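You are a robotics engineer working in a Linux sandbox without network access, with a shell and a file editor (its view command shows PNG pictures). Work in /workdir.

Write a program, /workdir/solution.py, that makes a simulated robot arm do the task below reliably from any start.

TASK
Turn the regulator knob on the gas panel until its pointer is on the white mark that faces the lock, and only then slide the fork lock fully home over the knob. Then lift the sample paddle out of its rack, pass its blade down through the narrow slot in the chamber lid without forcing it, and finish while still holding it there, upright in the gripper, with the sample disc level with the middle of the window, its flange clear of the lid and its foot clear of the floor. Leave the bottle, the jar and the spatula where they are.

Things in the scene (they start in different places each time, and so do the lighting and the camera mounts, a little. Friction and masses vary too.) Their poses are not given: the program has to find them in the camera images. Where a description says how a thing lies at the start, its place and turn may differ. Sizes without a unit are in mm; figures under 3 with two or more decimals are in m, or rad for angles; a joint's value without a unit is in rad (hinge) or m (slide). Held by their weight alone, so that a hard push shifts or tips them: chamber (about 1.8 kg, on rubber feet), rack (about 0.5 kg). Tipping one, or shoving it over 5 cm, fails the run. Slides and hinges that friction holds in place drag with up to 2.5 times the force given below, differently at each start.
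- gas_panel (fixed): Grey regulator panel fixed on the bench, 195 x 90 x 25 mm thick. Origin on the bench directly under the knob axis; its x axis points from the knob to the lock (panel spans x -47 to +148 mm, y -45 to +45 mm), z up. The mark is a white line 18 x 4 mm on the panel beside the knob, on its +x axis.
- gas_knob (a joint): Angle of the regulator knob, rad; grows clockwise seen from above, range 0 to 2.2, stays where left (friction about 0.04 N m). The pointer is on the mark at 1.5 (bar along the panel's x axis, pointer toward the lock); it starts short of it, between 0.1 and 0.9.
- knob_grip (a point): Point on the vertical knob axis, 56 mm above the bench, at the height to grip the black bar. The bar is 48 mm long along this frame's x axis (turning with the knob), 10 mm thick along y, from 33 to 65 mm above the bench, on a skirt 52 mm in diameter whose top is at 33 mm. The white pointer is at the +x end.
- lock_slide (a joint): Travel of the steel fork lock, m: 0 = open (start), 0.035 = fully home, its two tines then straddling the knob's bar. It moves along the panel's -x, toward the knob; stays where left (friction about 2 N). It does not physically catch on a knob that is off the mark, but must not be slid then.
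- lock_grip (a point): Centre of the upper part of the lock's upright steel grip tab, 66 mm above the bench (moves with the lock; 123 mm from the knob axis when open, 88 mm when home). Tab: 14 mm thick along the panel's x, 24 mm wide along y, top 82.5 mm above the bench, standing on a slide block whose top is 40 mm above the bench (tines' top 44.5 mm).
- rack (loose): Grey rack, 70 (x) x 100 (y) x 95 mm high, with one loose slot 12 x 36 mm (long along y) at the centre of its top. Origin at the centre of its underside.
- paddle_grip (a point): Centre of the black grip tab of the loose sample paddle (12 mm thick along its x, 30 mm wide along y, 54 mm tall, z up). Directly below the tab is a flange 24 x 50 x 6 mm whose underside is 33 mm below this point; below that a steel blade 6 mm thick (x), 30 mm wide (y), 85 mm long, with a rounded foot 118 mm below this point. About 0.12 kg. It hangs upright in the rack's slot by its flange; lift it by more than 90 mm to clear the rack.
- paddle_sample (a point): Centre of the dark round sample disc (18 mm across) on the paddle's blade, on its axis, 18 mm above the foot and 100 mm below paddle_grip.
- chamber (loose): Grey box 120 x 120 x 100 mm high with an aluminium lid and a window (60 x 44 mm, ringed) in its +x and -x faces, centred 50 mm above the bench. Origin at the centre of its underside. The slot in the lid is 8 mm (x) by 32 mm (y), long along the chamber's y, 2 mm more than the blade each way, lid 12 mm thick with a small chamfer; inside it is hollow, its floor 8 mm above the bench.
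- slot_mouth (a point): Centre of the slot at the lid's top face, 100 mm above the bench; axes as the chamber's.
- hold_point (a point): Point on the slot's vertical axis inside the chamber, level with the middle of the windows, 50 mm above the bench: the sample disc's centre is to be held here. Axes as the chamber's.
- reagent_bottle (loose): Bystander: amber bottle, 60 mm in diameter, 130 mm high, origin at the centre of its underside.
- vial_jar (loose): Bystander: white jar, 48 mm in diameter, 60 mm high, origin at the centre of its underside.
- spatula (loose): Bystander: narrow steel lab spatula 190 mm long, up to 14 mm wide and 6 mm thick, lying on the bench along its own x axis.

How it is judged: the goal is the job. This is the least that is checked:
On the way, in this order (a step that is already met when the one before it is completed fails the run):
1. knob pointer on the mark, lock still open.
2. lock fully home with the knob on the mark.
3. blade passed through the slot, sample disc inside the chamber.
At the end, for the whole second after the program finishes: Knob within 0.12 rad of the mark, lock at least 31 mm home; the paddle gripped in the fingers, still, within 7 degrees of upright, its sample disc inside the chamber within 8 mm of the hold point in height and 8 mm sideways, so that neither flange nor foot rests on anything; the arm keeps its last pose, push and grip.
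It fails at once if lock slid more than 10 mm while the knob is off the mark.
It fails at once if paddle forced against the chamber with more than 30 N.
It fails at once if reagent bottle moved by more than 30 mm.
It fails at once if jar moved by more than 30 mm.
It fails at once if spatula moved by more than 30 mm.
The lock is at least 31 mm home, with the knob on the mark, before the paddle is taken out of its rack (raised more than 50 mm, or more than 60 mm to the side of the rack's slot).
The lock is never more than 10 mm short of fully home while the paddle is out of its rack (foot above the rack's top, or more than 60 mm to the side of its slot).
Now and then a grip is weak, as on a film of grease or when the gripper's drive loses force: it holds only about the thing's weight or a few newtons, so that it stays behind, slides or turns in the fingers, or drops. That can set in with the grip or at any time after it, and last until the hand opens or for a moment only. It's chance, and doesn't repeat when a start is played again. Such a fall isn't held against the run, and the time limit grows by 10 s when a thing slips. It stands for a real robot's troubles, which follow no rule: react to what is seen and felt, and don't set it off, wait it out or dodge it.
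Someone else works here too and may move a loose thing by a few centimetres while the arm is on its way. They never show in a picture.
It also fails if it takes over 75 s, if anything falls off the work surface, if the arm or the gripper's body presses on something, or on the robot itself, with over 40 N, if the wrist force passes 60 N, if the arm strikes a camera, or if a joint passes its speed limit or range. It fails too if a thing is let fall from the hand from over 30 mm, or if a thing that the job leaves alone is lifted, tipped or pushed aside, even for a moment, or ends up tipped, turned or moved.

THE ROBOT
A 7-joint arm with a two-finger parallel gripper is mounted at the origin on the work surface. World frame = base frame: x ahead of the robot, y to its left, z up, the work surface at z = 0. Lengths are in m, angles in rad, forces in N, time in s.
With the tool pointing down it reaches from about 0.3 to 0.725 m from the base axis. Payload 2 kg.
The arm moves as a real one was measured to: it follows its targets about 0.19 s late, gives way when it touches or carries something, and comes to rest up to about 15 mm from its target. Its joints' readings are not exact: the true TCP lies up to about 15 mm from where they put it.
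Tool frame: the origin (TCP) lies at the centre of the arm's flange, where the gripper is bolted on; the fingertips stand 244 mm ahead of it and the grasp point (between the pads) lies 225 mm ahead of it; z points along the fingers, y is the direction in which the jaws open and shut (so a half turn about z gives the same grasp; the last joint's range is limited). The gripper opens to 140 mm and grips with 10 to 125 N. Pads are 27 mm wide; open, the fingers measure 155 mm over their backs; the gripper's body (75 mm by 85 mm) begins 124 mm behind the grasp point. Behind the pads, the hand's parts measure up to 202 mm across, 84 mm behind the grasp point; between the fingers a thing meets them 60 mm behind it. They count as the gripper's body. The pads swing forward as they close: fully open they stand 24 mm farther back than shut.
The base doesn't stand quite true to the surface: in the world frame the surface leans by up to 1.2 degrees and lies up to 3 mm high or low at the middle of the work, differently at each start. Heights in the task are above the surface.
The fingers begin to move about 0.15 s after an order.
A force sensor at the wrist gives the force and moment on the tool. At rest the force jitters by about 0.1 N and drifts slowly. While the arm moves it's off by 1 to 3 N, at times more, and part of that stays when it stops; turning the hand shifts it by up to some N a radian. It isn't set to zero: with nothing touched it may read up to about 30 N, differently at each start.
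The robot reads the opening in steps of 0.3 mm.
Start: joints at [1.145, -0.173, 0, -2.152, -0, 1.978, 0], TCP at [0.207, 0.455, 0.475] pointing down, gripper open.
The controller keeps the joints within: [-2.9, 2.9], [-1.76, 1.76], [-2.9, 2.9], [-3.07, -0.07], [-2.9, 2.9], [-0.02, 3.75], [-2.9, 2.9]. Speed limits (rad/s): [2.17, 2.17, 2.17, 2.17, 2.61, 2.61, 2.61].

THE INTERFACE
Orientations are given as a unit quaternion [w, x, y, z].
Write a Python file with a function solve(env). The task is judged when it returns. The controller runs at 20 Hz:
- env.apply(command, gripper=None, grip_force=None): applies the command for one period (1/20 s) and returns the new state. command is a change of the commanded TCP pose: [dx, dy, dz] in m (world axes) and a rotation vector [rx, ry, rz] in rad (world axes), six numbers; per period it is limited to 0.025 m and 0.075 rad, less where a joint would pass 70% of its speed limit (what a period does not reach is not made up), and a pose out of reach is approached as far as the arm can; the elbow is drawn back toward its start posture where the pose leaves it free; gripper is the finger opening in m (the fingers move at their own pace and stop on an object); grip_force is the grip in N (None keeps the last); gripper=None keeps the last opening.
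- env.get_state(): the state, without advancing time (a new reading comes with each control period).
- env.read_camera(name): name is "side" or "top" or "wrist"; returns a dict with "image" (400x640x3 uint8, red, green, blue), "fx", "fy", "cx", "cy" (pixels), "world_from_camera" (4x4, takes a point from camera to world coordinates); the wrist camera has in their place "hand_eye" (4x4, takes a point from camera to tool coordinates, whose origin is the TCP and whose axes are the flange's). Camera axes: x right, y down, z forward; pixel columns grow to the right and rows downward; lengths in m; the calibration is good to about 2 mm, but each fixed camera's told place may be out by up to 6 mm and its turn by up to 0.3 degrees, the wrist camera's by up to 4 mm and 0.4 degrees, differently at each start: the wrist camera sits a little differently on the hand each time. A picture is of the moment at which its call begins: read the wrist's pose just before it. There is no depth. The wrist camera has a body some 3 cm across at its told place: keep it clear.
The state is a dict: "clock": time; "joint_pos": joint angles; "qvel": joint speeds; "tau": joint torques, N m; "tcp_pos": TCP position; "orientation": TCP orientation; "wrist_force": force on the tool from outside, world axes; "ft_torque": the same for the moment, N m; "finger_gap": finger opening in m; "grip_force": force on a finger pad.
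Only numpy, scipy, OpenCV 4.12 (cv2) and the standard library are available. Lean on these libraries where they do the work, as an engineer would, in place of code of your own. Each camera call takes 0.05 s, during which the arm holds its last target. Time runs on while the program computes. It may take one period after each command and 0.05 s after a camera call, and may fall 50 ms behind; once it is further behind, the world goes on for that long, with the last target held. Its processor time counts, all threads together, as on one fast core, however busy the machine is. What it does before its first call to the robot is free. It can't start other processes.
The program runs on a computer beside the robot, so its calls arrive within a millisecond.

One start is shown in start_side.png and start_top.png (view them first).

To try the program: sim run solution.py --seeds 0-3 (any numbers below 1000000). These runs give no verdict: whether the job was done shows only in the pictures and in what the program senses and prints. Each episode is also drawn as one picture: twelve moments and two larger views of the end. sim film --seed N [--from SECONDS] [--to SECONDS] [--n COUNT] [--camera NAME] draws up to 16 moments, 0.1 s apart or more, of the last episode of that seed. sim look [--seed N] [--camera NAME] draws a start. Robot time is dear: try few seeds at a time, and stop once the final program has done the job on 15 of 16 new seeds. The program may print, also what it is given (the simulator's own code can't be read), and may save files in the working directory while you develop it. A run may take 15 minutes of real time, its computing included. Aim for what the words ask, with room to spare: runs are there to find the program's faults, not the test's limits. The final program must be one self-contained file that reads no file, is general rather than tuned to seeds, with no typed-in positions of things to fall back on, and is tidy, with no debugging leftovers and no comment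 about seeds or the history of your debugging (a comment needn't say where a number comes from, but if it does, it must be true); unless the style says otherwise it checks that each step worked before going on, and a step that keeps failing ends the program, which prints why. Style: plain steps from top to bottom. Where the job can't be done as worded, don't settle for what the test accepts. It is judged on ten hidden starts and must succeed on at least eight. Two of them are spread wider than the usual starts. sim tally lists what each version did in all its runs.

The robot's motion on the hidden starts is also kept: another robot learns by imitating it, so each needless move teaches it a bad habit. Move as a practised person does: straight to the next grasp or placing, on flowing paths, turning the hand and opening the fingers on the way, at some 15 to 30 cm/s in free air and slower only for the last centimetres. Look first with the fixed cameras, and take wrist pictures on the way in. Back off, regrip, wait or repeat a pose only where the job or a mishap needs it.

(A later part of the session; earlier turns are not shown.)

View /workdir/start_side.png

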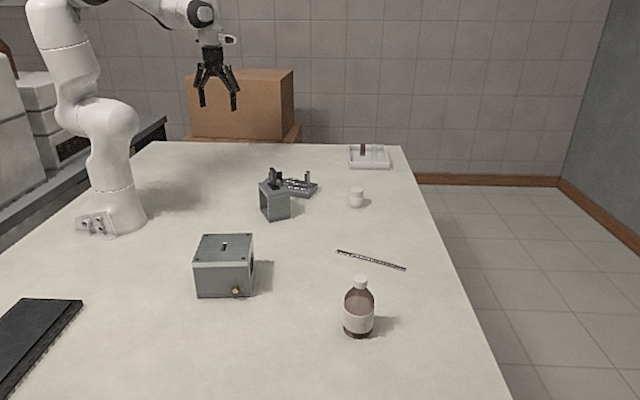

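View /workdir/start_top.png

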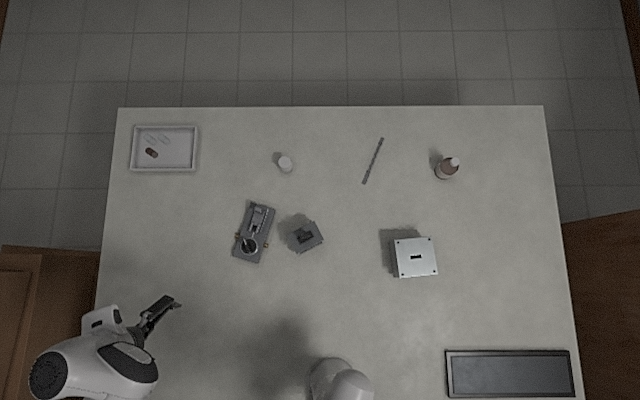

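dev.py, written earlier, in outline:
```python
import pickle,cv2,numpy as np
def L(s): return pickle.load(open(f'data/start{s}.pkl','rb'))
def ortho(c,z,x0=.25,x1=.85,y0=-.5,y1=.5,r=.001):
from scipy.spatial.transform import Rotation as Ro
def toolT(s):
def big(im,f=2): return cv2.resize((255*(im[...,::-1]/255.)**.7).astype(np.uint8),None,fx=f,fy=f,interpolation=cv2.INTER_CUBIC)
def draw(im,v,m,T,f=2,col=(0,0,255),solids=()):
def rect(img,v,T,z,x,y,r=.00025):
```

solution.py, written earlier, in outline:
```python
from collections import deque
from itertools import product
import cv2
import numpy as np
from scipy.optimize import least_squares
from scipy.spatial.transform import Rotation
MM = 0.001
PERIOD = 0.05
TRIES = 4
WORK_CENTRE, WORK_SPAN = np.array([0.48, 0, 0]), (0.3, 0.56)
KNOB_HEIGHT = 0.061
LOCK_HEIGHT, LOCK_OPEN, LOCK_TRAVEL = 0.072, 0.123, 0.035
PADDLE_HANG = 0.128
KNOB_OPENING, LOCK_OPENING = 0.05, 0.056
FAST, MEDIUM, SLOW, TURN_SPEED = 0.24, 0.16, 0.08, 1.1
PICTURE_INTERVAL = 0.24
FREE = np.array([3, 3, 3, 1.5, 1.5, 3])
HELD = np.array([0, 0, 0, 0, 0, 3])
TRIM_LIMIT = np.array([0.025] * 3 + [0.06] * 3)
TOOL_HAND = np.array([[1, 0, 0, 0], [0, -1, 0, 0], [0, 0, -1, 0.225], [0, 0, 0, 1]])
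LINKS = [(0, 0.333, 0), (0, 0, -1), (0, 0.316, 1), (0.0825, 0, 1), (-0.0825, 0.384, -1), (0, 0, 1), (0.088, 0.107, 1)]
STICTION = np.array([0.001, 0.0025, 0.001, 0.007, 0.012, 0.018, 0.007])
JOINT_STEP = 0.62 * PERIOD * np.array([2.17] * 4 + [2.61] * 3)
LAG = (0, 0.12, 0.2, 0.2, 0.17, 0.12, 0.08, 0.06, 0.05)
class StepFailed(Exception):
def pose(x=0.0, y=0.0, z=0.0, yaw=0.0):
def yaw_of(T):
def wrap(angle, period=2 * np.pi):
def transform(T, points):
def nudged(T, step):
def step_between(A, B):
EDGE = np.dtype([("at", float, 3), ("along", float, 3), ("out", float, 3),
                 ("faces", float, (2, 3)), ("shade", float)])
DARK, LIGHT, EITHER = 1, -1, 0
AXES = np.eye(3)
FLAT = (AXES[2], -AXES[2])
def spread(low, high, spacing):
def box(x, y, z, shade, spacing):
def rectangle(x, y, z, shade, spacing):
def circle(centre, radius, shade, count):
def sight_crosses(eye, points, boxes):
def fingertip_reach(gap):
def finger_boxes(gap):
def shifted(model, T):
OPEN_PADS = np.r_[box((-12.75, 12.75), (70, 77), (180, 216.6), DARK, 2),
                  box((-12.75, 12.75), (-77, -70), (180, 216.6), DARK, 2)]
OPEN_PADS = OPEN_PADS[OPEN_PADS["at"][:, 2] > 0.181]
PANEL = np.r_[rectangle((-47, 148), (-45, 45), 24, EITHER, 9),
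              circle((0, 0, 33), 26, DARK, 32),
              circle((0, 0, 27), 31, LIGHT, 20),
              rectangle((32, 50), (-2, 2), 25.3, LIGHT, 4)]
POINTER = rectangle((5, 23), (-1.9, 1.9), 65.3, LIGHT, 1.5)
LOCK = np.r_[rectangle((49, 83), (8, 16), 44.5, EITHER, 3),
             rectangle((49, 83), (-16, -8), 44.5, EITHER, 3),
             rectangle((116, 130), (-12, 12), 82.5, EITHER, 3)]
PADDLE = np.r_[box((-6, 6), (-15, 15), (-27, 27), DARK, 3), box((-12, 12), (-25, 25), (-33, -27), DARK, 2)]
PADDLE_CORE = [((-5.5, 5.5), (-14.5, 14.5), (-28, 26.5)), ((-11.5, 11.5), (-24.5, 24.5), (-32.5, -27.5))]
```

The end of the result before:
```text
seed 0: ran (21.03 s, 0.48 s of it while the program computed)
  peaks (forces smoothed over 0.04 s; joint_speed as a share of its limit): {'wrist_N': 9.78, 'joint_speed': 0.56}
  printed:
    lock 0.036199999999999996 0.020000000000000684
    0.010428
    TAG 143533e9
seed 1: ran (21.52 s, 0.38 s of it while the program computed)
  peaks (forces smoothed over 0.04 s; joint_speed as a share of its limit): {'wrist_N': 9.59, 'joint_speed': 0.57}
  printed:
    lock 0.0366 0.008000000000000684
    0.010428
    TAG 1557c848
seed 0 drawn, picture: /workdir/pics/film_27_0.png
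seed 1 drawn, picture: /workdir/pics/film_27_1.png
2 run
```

View /workdir/pics/film_27_0.png

```bash
cd /workdir; cat > show.py <<'E'
from dev import *
from solution import *
import sys
r=pickle.load(open(f'data/run{sys.argv[1]}.pkl','rb'));mode=sys.argv[2];t0,t1,n=(float(a) for a in sys.argv[3:6]);n=int(n)
if 'l' in mode:
    f0=r['log'][0]['wrist_force']
    for s in [s for s in r['log'] if t0<=s['clock']<=t1][::n]:
        H=toolT(s)@TOOL_HAND;tp=pose(*s['tip']);e=step_between(mean_pose(s['exp'],LAG)@tp,H@tp)
        print('%.2f'%s['clock'],(H[:3,3]*1e3).round(),'%.2f'%yaw_of(H),'e',(e[:3]*1e3).round(1),(e[3:]*1e3).round(),'F',(s['wrist_force']-f0).round(1),'%.1f %.0f'%(s['finger_gap']*1e3,s['grip_force']))
if 'e' in mode:
    for i,nm,ok,T in r['ev']:
        t=r['pics'][i][1]['clock']
        if t0<=t<=t1:print('%.2f'%t,nm,ok,(transform(T,np.array([0,0,.05 if 'panel' in nm else .1]))*1e3).round(1),'%.3f'%yaw_of(T),(T[:2,2]*1e3).round())
if 'p' in mode or 'z' in mode:
    P=[p for p in r['pics'] if p[0]=='wrist' and t0<=p[1]['clock']<=t1];O=[]
    for k in np.unique(np.linspace(0,len(P)-1,n).round().astype(int)):
        im=big(P[k][2]['image'],1) if 'p' in mode else big(P[k][2]['image'][160:300,300:420],4);cv2.putText(im,'%.2f'%P[k][1]['clock'],(5,20),0,.7,(0,0,255),2);O.append(im)
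    cv2.imwrite('a.png',grid(O,3 if 'p' in mode else 4))
E
python3 show.py 0 le 0 30 4; python3 show.py 0 z 12 30 12
```

View /workdir/a.png

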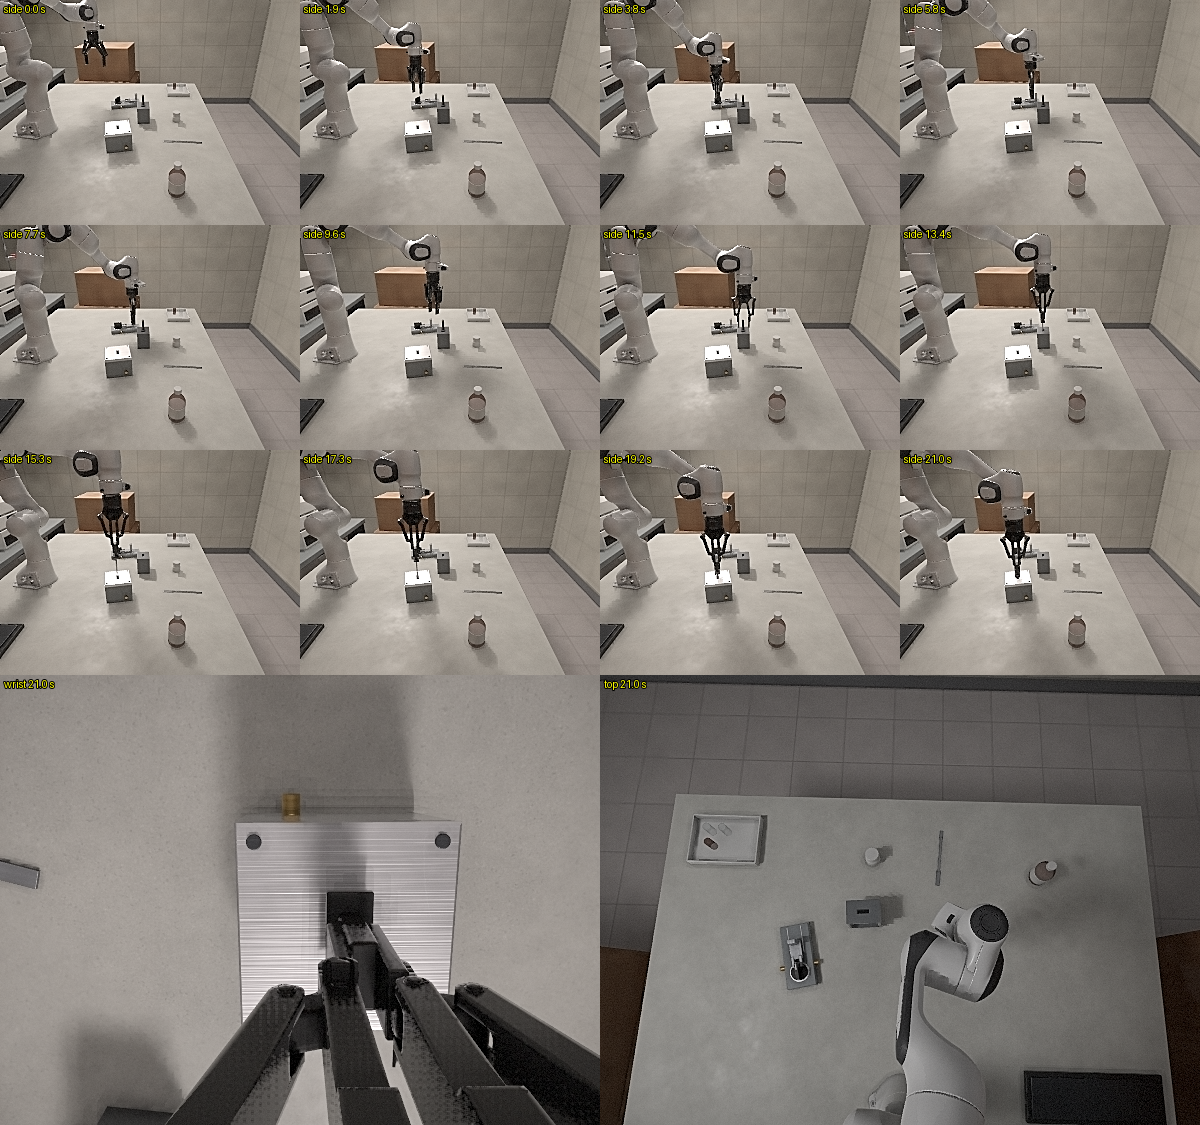

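```text
0.62 [207. 456. 251.] 1.14 e [-0. -0.  0.] [ 0. -0.  0.] F [0. 0. 0.] 140.0 0
0.88 [217. 451. 246.] 1.13 e [-0.4  3.8  3.6] [ 3. -1. -2.] F [-0.4  0.5 -0.5] 105.2 0
1.12 [256. 423. 218.] 1.11 e [5.1 2.9 2.4] [ 5. -3. -6.] F [ 0.9  0.7 -0.6] 50.2 0
1.38 [297. 386. 184.] 1.09 e [ 6.1 -1.3 -0.2] [ 3. -1. -7.] F [ 1.   1.3 -2.1] 49.9 0
1.62 [334. 353. 152.] 1.09 e [ 3.7 -1.8 -0.8] [ 3. -0. -5.] F [1.3 0.9 0.9] 49.9 0
1.88 [365. 323. 124.] 1.09 e [ 4.2 -4.9 -1. ] [-2. -2. -5.] F [ 1.6 -0.8 -0.6] 49.9 0
2.12 [371. 316. 105.] 1.09 e [ 2.4 -3.7 -0.1] [-6. -4. -4.] F [-0.4  0.2 -0.4] 49.9 0
2.38 [367. 321.  86.] 1.12 e [-1.8  1.3  1. ] [-4. -4. -0.] F [-0.9 -0.1 -0.5] 49.9 0
2.62 [366. 320.  70.] 1.15 e [-2.   0.6 -0.9] [-6. -1. -2.] F [ 0.3 -0.1 -0.6] 49.9 0
2.83 [367. 319.  67.] 1.16 e [-0.5 -1.1 -1.4] [-7. -0. -4.] F [0.  0.2 0.1] 49.9 0
3.02 [366. 320.  67.] 1.16 e [-0.9 -0.4 -1.1] [-5.  1. -2.] F [ 0.6 -6.2 -1.5] 8.2 41
3.23 [366. 320.  67.] 1.16 e [-0.8 -0.8 -1.3] [-5.  2. -0.] F [-0.8 -1.1  3. ] 8.2 42
3.42 [366. 319.  67.] 1.12 e [-0.7 -0.9 -1.3] [-4.  3. 14.] F [-1.9 -0.6  3.4] 8.2 42
3.62 [366. 319.  67.] 0.96 e [-0.7 -0.9 -1.3] [-4.  3. 18.] F [-1.2 -1.2  1.8] 8.2 42
3.83 [366. 319.  67.] 0.75 e [-0.7 -0.9 -1.3] [-3.  3. 22.] F [ 1.2 -1.3  3.4] 8.2 42
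4.03 [366. 319.  67.] 0.53 e [-0.7 -0.9 -1.3] [-3.  3. 22.] F [ 0.1 -0.4  3.5] 8.2 42
4.22 [366. 319.  67.] 0.34 e [-0.7 -0.9 -1.3] [-3.  4. 18.] F [ 1.4 -3.   3.8] 8.2 42
4.42 [366. 319.  67.] 0.26 e [-0.7 -0.9 -1.3] [-3.  4. 13.] F [ 0.5 -2.4  3.2] 8.2 42
4.62 [366. 319.  67.] 0.24 e [-0.7 -0.9 -1.3] [-2.  4.  1.] F [ 0.9 -2.8  3.6] 8.2 42
4.83 [366. 319.  67.] 0.23 e [-0.6 -1.3 -1.6] [-2.  5. -8.] F [ 1.9 -1.6 -0.4] 54.7 0
5.08 [368. 319.  68.] 0.23 e [-2.6 -1.9 -1.8] [-1.  3. -5.] F [ 1.5 -2.3 -1.4] 55.9 0
5.33 [390. 322.  79.] 0.20 e [-3.4 -3.1  2.5] [ 6. -7. -2.] F [ 1.3 -1.7 -1.5] 55.9 0
5.58 [424. 328.  86.] 0.17 e [-3.4 -3.2  6.3] [  6. -13. -11.] F [ 1.1 -1.8  0.9] 55.9 0
5.83 [462. 336.  84.] 0.18 e [-3.  -3.7  4.8] [  2. -12. -15.] F [ 2.7 -2.7  0.3] 55.9 0
6.08 [487. 342.  78.] 0.20 e [ 1.9 -2.6  0.4] [ -1. -11. -14.] F [ 3.  -0.8  0.1] 55.9 0
6.28 [489. 347.  74.] 0.22 e [ 1.4  1.4 -2.6] [-2. -9. -6.] F [ 1.8 -1.5 -0.4] 55.9 0
6.47 [489. 344.  74.] 0.22 e [ 1.5 -1.9 -2.2] [-5. -2. -3.] F [ 0.4 -2.3 -1.7] 22.8 42
6.67 [489. 344.  74.] 0.22 e [ 1.6 -1.8 -2.2] [-4. -1. -2.] F [ 2.  -4.6  2.1] 22.8 43
6.88 [489. 344.  74.] 0.22 e [ 5.  -0.9 -2.2] [-3. -0. -2.] F [ 2.4 -5.5  2.5] 22.8 43
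7.08 [489. 344.  74.] 0.23 e [12.9  0.9 -2.2] [-2. -3. -0.] F [ 5.9 -4.3  1.3] 22.8 43
7.28 [487. 344.  74.] 0.23 e [20.7  2.9 -2.2] [  1. -13.   6.] F [ 8.  -3.5  0.6] 22.8 43
7.47 [479. 342.  74.] 0.23 e [22.3  3.5 -2.3] [  1. -13.   7.] F [ 7.9 -3.2  0.7] 22.8 43
7.67 [469. 340.  74.] 0.23 e [22.2  3.7 -2.4] [  2. -12.   6.] F [ 7.2 -3.2  0.6] 22.8 43
7.88 [459. 338.  74.] 0.23 e [21.9  3.9 -2.4] [  2. -11.   5.] F [ 8.1 -2.6  1.1] 22.8 43
8.07 [452. 337.  73.] 0.23 e [23.3  4.6 -3.3] [  5. -16.   6.] F [ 3.2 -0.9 -0.2] 32.5 0
8.32 [433. 339.  69.] 0.24 e [ 8.4  7.5 -7.5] [-0. -1. 15.] F [ 1.9 -2.1  0.3] 55.9 0
8.53 [426. 334.  80.] 0.24 e [  1.4   2.7 -13.7] [-10.  13.  10.] F [ 1.7 -0.5 -2.8] 55.9 0
8.78 [426. 334. 137.] 0.24 e [ 0.2  5.1 -2.6] [-1.  7. -1.] F [ 4.7 -1.2  0.2] 55.9 0
9.03 [433. 317. 174.] 0.35 e [-4.4  8.   5.8] [  5.   1. -28.] F [ 1.  -1.1  2.4] 49.9 0
9.28 [455. 276. 175.] 0.57 e [-5.9  6.7 -3.2] [ -1.   9. -72.] F [ 2.  -0.9  0.6] 49.9 0
9.53 [478. 240. 182.] 0.81 e [-7.1 10.4 -5.9] [   2.    2. -106.] F [ 0.9  0.3 -0.8] 49.9 0
9.78 [500. 206. 194.] 1.06 e [-9.1 15.1 -4.6] [   5.   -2. -134.] F [ 0.5  0.5 -0.2] 49.9 0
10.03 [517. 171. 206.] 1.30 e [-13.8  17.8  -4. ] [   5.   -3. -158.] F [-0.8  2.7 -2.3] 49.9 0
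10.28 [535. 135. 215.] 1.55 e [-10.1   8.    3.7] [  5. -10. -91.] F [-2.5 -0.9  1.3] 49.9 0
10.53 [545. 113. 199.] 1.68 e [-3.4 -9.4  3.5] [-1.  2. 14.] F [-1.7 -1.2  0.8] 49.9 0
10.78 [550. 118. 177.] 1.70 e [ 2.1 -3.7  0.9] [-6.  5. 36.] F [-2.6 -0.6  0.8] 49.9 0
11.03 [550. 122. 156.] 1.70 e [ 2.9 -0.1 -0.2] [-5.  6. 36.] F [-1.3 -0.7  0.6] 49.9 0
11.28 [549. 120. 140.] 1.70 e [ 1.8 -1.3 -1.5] [-4.  8. 29.] F [-2.6 -0.1 -0.4] 49.9 0
11.53 [550. 122. 139.] 1.69 e [ 3.  -0.3 -0.1] [-2.  4. 16.] F [-1.9 -0.1 -0.6] 49.9 0
11.78 [550. 123. 139.] 1.67 e [3.3 1.1 0.1] [-1.  3.  4.] F [-1.4 -0.1  0.3] 49.9 0
12.03 [549. 123. 139.] 1.67 e [ 3.1  0.9 -0.7] [ 0.  3. -1.] F [-1.4 -0.3 -0.4] 49.9 0
12.28 [548. 122. 139.] 1.67 e [ 1.9  0.1 -0.8] [ 2.  3. -3.] F [-1.6  0.2 -0.3] 49.9 0
12.47 [547. 123. 139.] 1.67 e [ 0.6  0.8 -0.3] [ 4.  3. -3.] F [-1.9  0.4  0.3] 40.1 0
12.68 [546. 124. 140.] 1.67 e [0.1 1.8 0.5] [ 5.  2. -2.] F [-1.7  0.2 -1.1] 10.4 59
12.93 [546. 124. 140.] 1.67 e [-0.4  1.9 -1.4] [ 6.  2. -2.] F [-1.3 -0.  -1.8] 10.4 59
13.18 [544. 124. 153.] 1.67 e [-2.3  1.4 -8.6] [6. 3. 0.] F [-1.3  0.3 -2.5] 10.4 59
13.43 [544. 124. 196.] 1.67 e [-2.   1.2 -3.9] [9. 1. 2.] F [-0.8  1.3 -0.9] 11.4 27
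13.68 [543. 123. 238.] 1.68 e [-3.   2.5 -1. ] [12. -1.  4.] F [-1.3  0.6 -1. ] 11.4 27
13.93 [536. 111. 265.] 1.67 e [-4.1  3.6 -2.3] [ 4.  7. -3.] F [-2.9  0.6 -0.6] 11.4 27
14.18 [527.  61. 269.] 1.69 e [ 6.8 -0.7 -1.3] [-0.  5. -9.] F [-1.6  2.  -0.5] 11.4 27
14.43 [501.   0. 266.] 1.70 e [ 4.1 -6.5 -0.7] [ -1.  14. -13.] F [-2.3  0.5 -2.1] 11.4 27
14.68 [476. -55. 264.] 1.73 e [ 0.7 -5.8 -0.4] [  1.  14. -11.] F [-1.8  0.9 -1.5] 11.4 27
14.93 [ 453. -110.  262.] 1.75 e [-1.7 -5.5 -0.7] [  3.  12. -10.] F [-1.9 -1.2 -2.4] 11.4 27
15.18 [ 438. -147.  259.] 1.76 e [-3.6 -6.5  0.3] [  6.   8. -10.] F [-2.7 -1.  -0.3] 11.4 27
15.43 [ 437. -145.  246.] 1.77 e [-2.5  1.  -0.7] [4. 6. 1.] F [-1.1  0.2 -1. ] 11.4 27
15.68 [ 436. -143.  233.] 1.78 e [-2.6  2.5 -1.2] [-1.  5.  5.] F [-0.8  0.1 -1.9] 11.4 27
15.93 [ 437. -147.  232.] 1.77 e [-0.1 -2.6  0.8] [-7. -2.  2.] F [-1.9  0.2 -1.9] 11.4 27
16.18 [ 439. -146.  233.] 1.78 e [ 1.9 -2.4  1.9] [-12.  -5.   4.] F [-2.1  0.  -1.4] 11.4 27
16.43 [ 439. -142.  232.] 1.77 e [1.9 2.9 0.9] [-3. -5. -1.] F [-2.5 -0.2 -1.3] 11.4 27
16.68 [ 436. -144.  230.] 1.76 e [-1.   1.5 -1. ] [-1. -1. -8.] F [-2.1  0.4 -1.3] 11.4 27
16.93 [ 436. -145.  230.] 1.77 e [-1.6 -0.  -0.6] [-1. -1. -2.] F [-1.6 -0.2 -1.6] 11.4 27
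17.18 [ 436. -144.  231.] 1.77 e [-0.9  1.6 -0.2] [ 0. -3.  1.] F [-1.9  0.2 -1.2] 11.4 27
17.43 [ 436. -144.  231.] 1.77 e [-0.9  1.  -0.1] [ 0. -3.  0.] F [-2.1 -0.2 -1.7] 11.4 27
17.68 [ 435. -146.  230.] 1.77 e [-1.7 -0.3  1.3] [ 1. -2. -1.] F [-2.7 -0.1 -1.6] 11.4 27
17.93 [ 436. -145.  223.] 1.77 e [-1.5  0.9  0.4] [3. 5. 0.] F [-1.7  0.6 -1. ] 11.4 27
18.18 [ 438. -145.  214.] 1.77 e [-0.6  0.9 -1.2] [4. 7. 0.] F [-1.8 -0.2 -2.1] 11.4 27
18.43 [ 438. -146.  207.] 1.77 e [ 0.  -0.4 -1. ] [ 3.  7. -1.] F [-2.4 -0.  -0.7] 11.4 26
18.68 [ 438. -146.  200.] 1.77 e [ 0.7 -0.3  0.6] [ 3.  5. -1.] F [-1.6  0.2 -1. ] 11.4 26
18.93 [ 438. -145.  187.] 1.77 e [0.8 0.2 0.7] [ 4.  4. -1.] F [-1.4 -0.2 -0.9] 11.4 26
19.18 [ 438. -145.  171.] 1.77 e [ 0.6  0.7 -0.3] [ 4.  4. -0.] F [-2.6  0.5 -0.6] 11.4 26
19.43 [ 438. -144.  158.] 1.77 e [ 0.   1.1 -1.3] [5. 6. 0.] F [-2.   0.3 -1.9] 11.4 26
0.53 gas panel True [373.7 321.5  55.9] 0.206 [-1. -4.]
0.78 gas panel True [372.9 321.7  58.1] 0.205 [ -5. -10.]
1.02 gas panel True [371.8 321.3  59.3] 0.209 [-18. -19.]
1.27 gas panel True [370.6 320.6  59. ] 0.210 [-22. -22.]
1.52 gas panel True [369.4 320.   58.8] 0.211 [-25. -20.]
1.77 gas panel True [368.6 319.8  57.3] 0.204 [-27. -18.]
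2.02 gas panel True [368.2 319.7  57.3] 0.240 [-1.  0.]
2.27 gas panel True [367.7 320.1  57.1] 0.239 [-2.  1.]
2.52 gas panel True [367.2 320.3  57.4] 0.239 [-3.  1.]
4.83 gas panel True [367.8 320.2  55.8] 0.178 [-3.  1.]
5.12 gas panel True [367.9 320.1  55.9] 0.179 [-6.  3.]
5.38 gas panel True [367.7 319.3  56.9] 0.215 [-5.  5.]
5.62 gas panel True [367.9 318.7  55.9] 0.222 [-2.  7.]
5.88 gas panel True [367.8 318.1  54.3] 0.225 [1. 5.]
8.18 gas panel True [367.7 318.7  56. ] 0.220 [1. 9.]
8.57 rack False [540.3 128.4 100. ] 0.034 [0. 0.]
8.82 rack True [553.6 121.  100.1] 0.070 [-12.  -9.]
9.07 rack True [549.9 123.9 106.8] 0.062 [-23.  -2.]
9.32 rack True [547.6 124.5 111.8] 0.066 [-29.  -3.]
9.57 rack True [547.7 123.6 110.9] 0.069 [-29.  -1.]
9.82 rack True [548.1 122.8 110. ] 0.068 [-27.  -2.]
10.07 rack True [548.  122.  110.4] 0.069 [-26.  -1.]
10.32 rack True [547.5 121.6 108.2] 0.065 [-23.  -9.]
10.57 rack True [547.4 121.  109.4] 0.064 [-18. -10.]
10.82 rack True [547.2 121.2 110.1] 0.066 [-17. -10.]
11.07 rack True [547.1 121.6 111.3] 0.065 [-14. -17.]
11.32 rack True [546.7 121.7 110.5] 0.064 [-15. -19.]
11.57 rack True [546.6 121.7 111.5] 0.072 [-16. -21.]
11.82 rack True [546.7 121.7 111.3] 0.066 [-17. -22.]
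12.07 rack True [546.5 121.8 111.1] 0.071 [-20. -21.]
13.72 chamber False [ 432.2 -136.   100. ] 0.204 [0. 0.]
13.97 chamber False [ 432.2 -136.   100. ] 0.204 [0. 0.]
14.22 chamber True [ 439.  -144.2  102.7] 0.197 [1. 0.]
14.47 chamber True [ 438.8 -144.5  103.1] 0.199 [4. 0.]
14.72 chamber True [ 439.2 -145.2  105.6] 0.199 [2. 1.]
14.97 chamber True [ 438.3 -145.7  104.6] 0.200 [-0. -0.]
15.22 chamber True [ 437.7 -145.8  104.1] 0.200 [-2. -3.]
15.47 chamber True [ 437.5 -145.7  104.7] 0.202 [-3. -3.]
15.72 chamber True [ 437.4 -145.3  104.9] 0.201 [-2. -2.]
15.97 chamber True [ 437.5 -145.2  104.9] 0.201 [-1. -2.]
16.23 chamber True [ 437.5 -145.2  105.2] 0.201 [ 1. -1.]
16.48 chamber True [ 437.5 -145.2  104.8] 0.202 [ 0. -1.]
16.73 chamber True [ 437.4 -145.2  104.8] 0.202 [-0. -1.]
16.98 chamber True [ 437.2 -145.3  105.1] 0.203 [ 1. -0.]
17.23 chamber True [ 437.3 -145.2  105.1] 0.201 [2. 1.]
17.48 chamber True [ 437.2 -145.3  105.3] 0.203 [3. 0.]
17.73 chamber True [ 437.2 -145.3  105.2] 0.202 [4. 0.]
17.98 chamber True [ 437.2 -145.1  105.4] 0.203 [ 5. -1.]
18.23 chamber True [ 437.1 -144.9  105.2] 0.203 [ 6. -1.]
```

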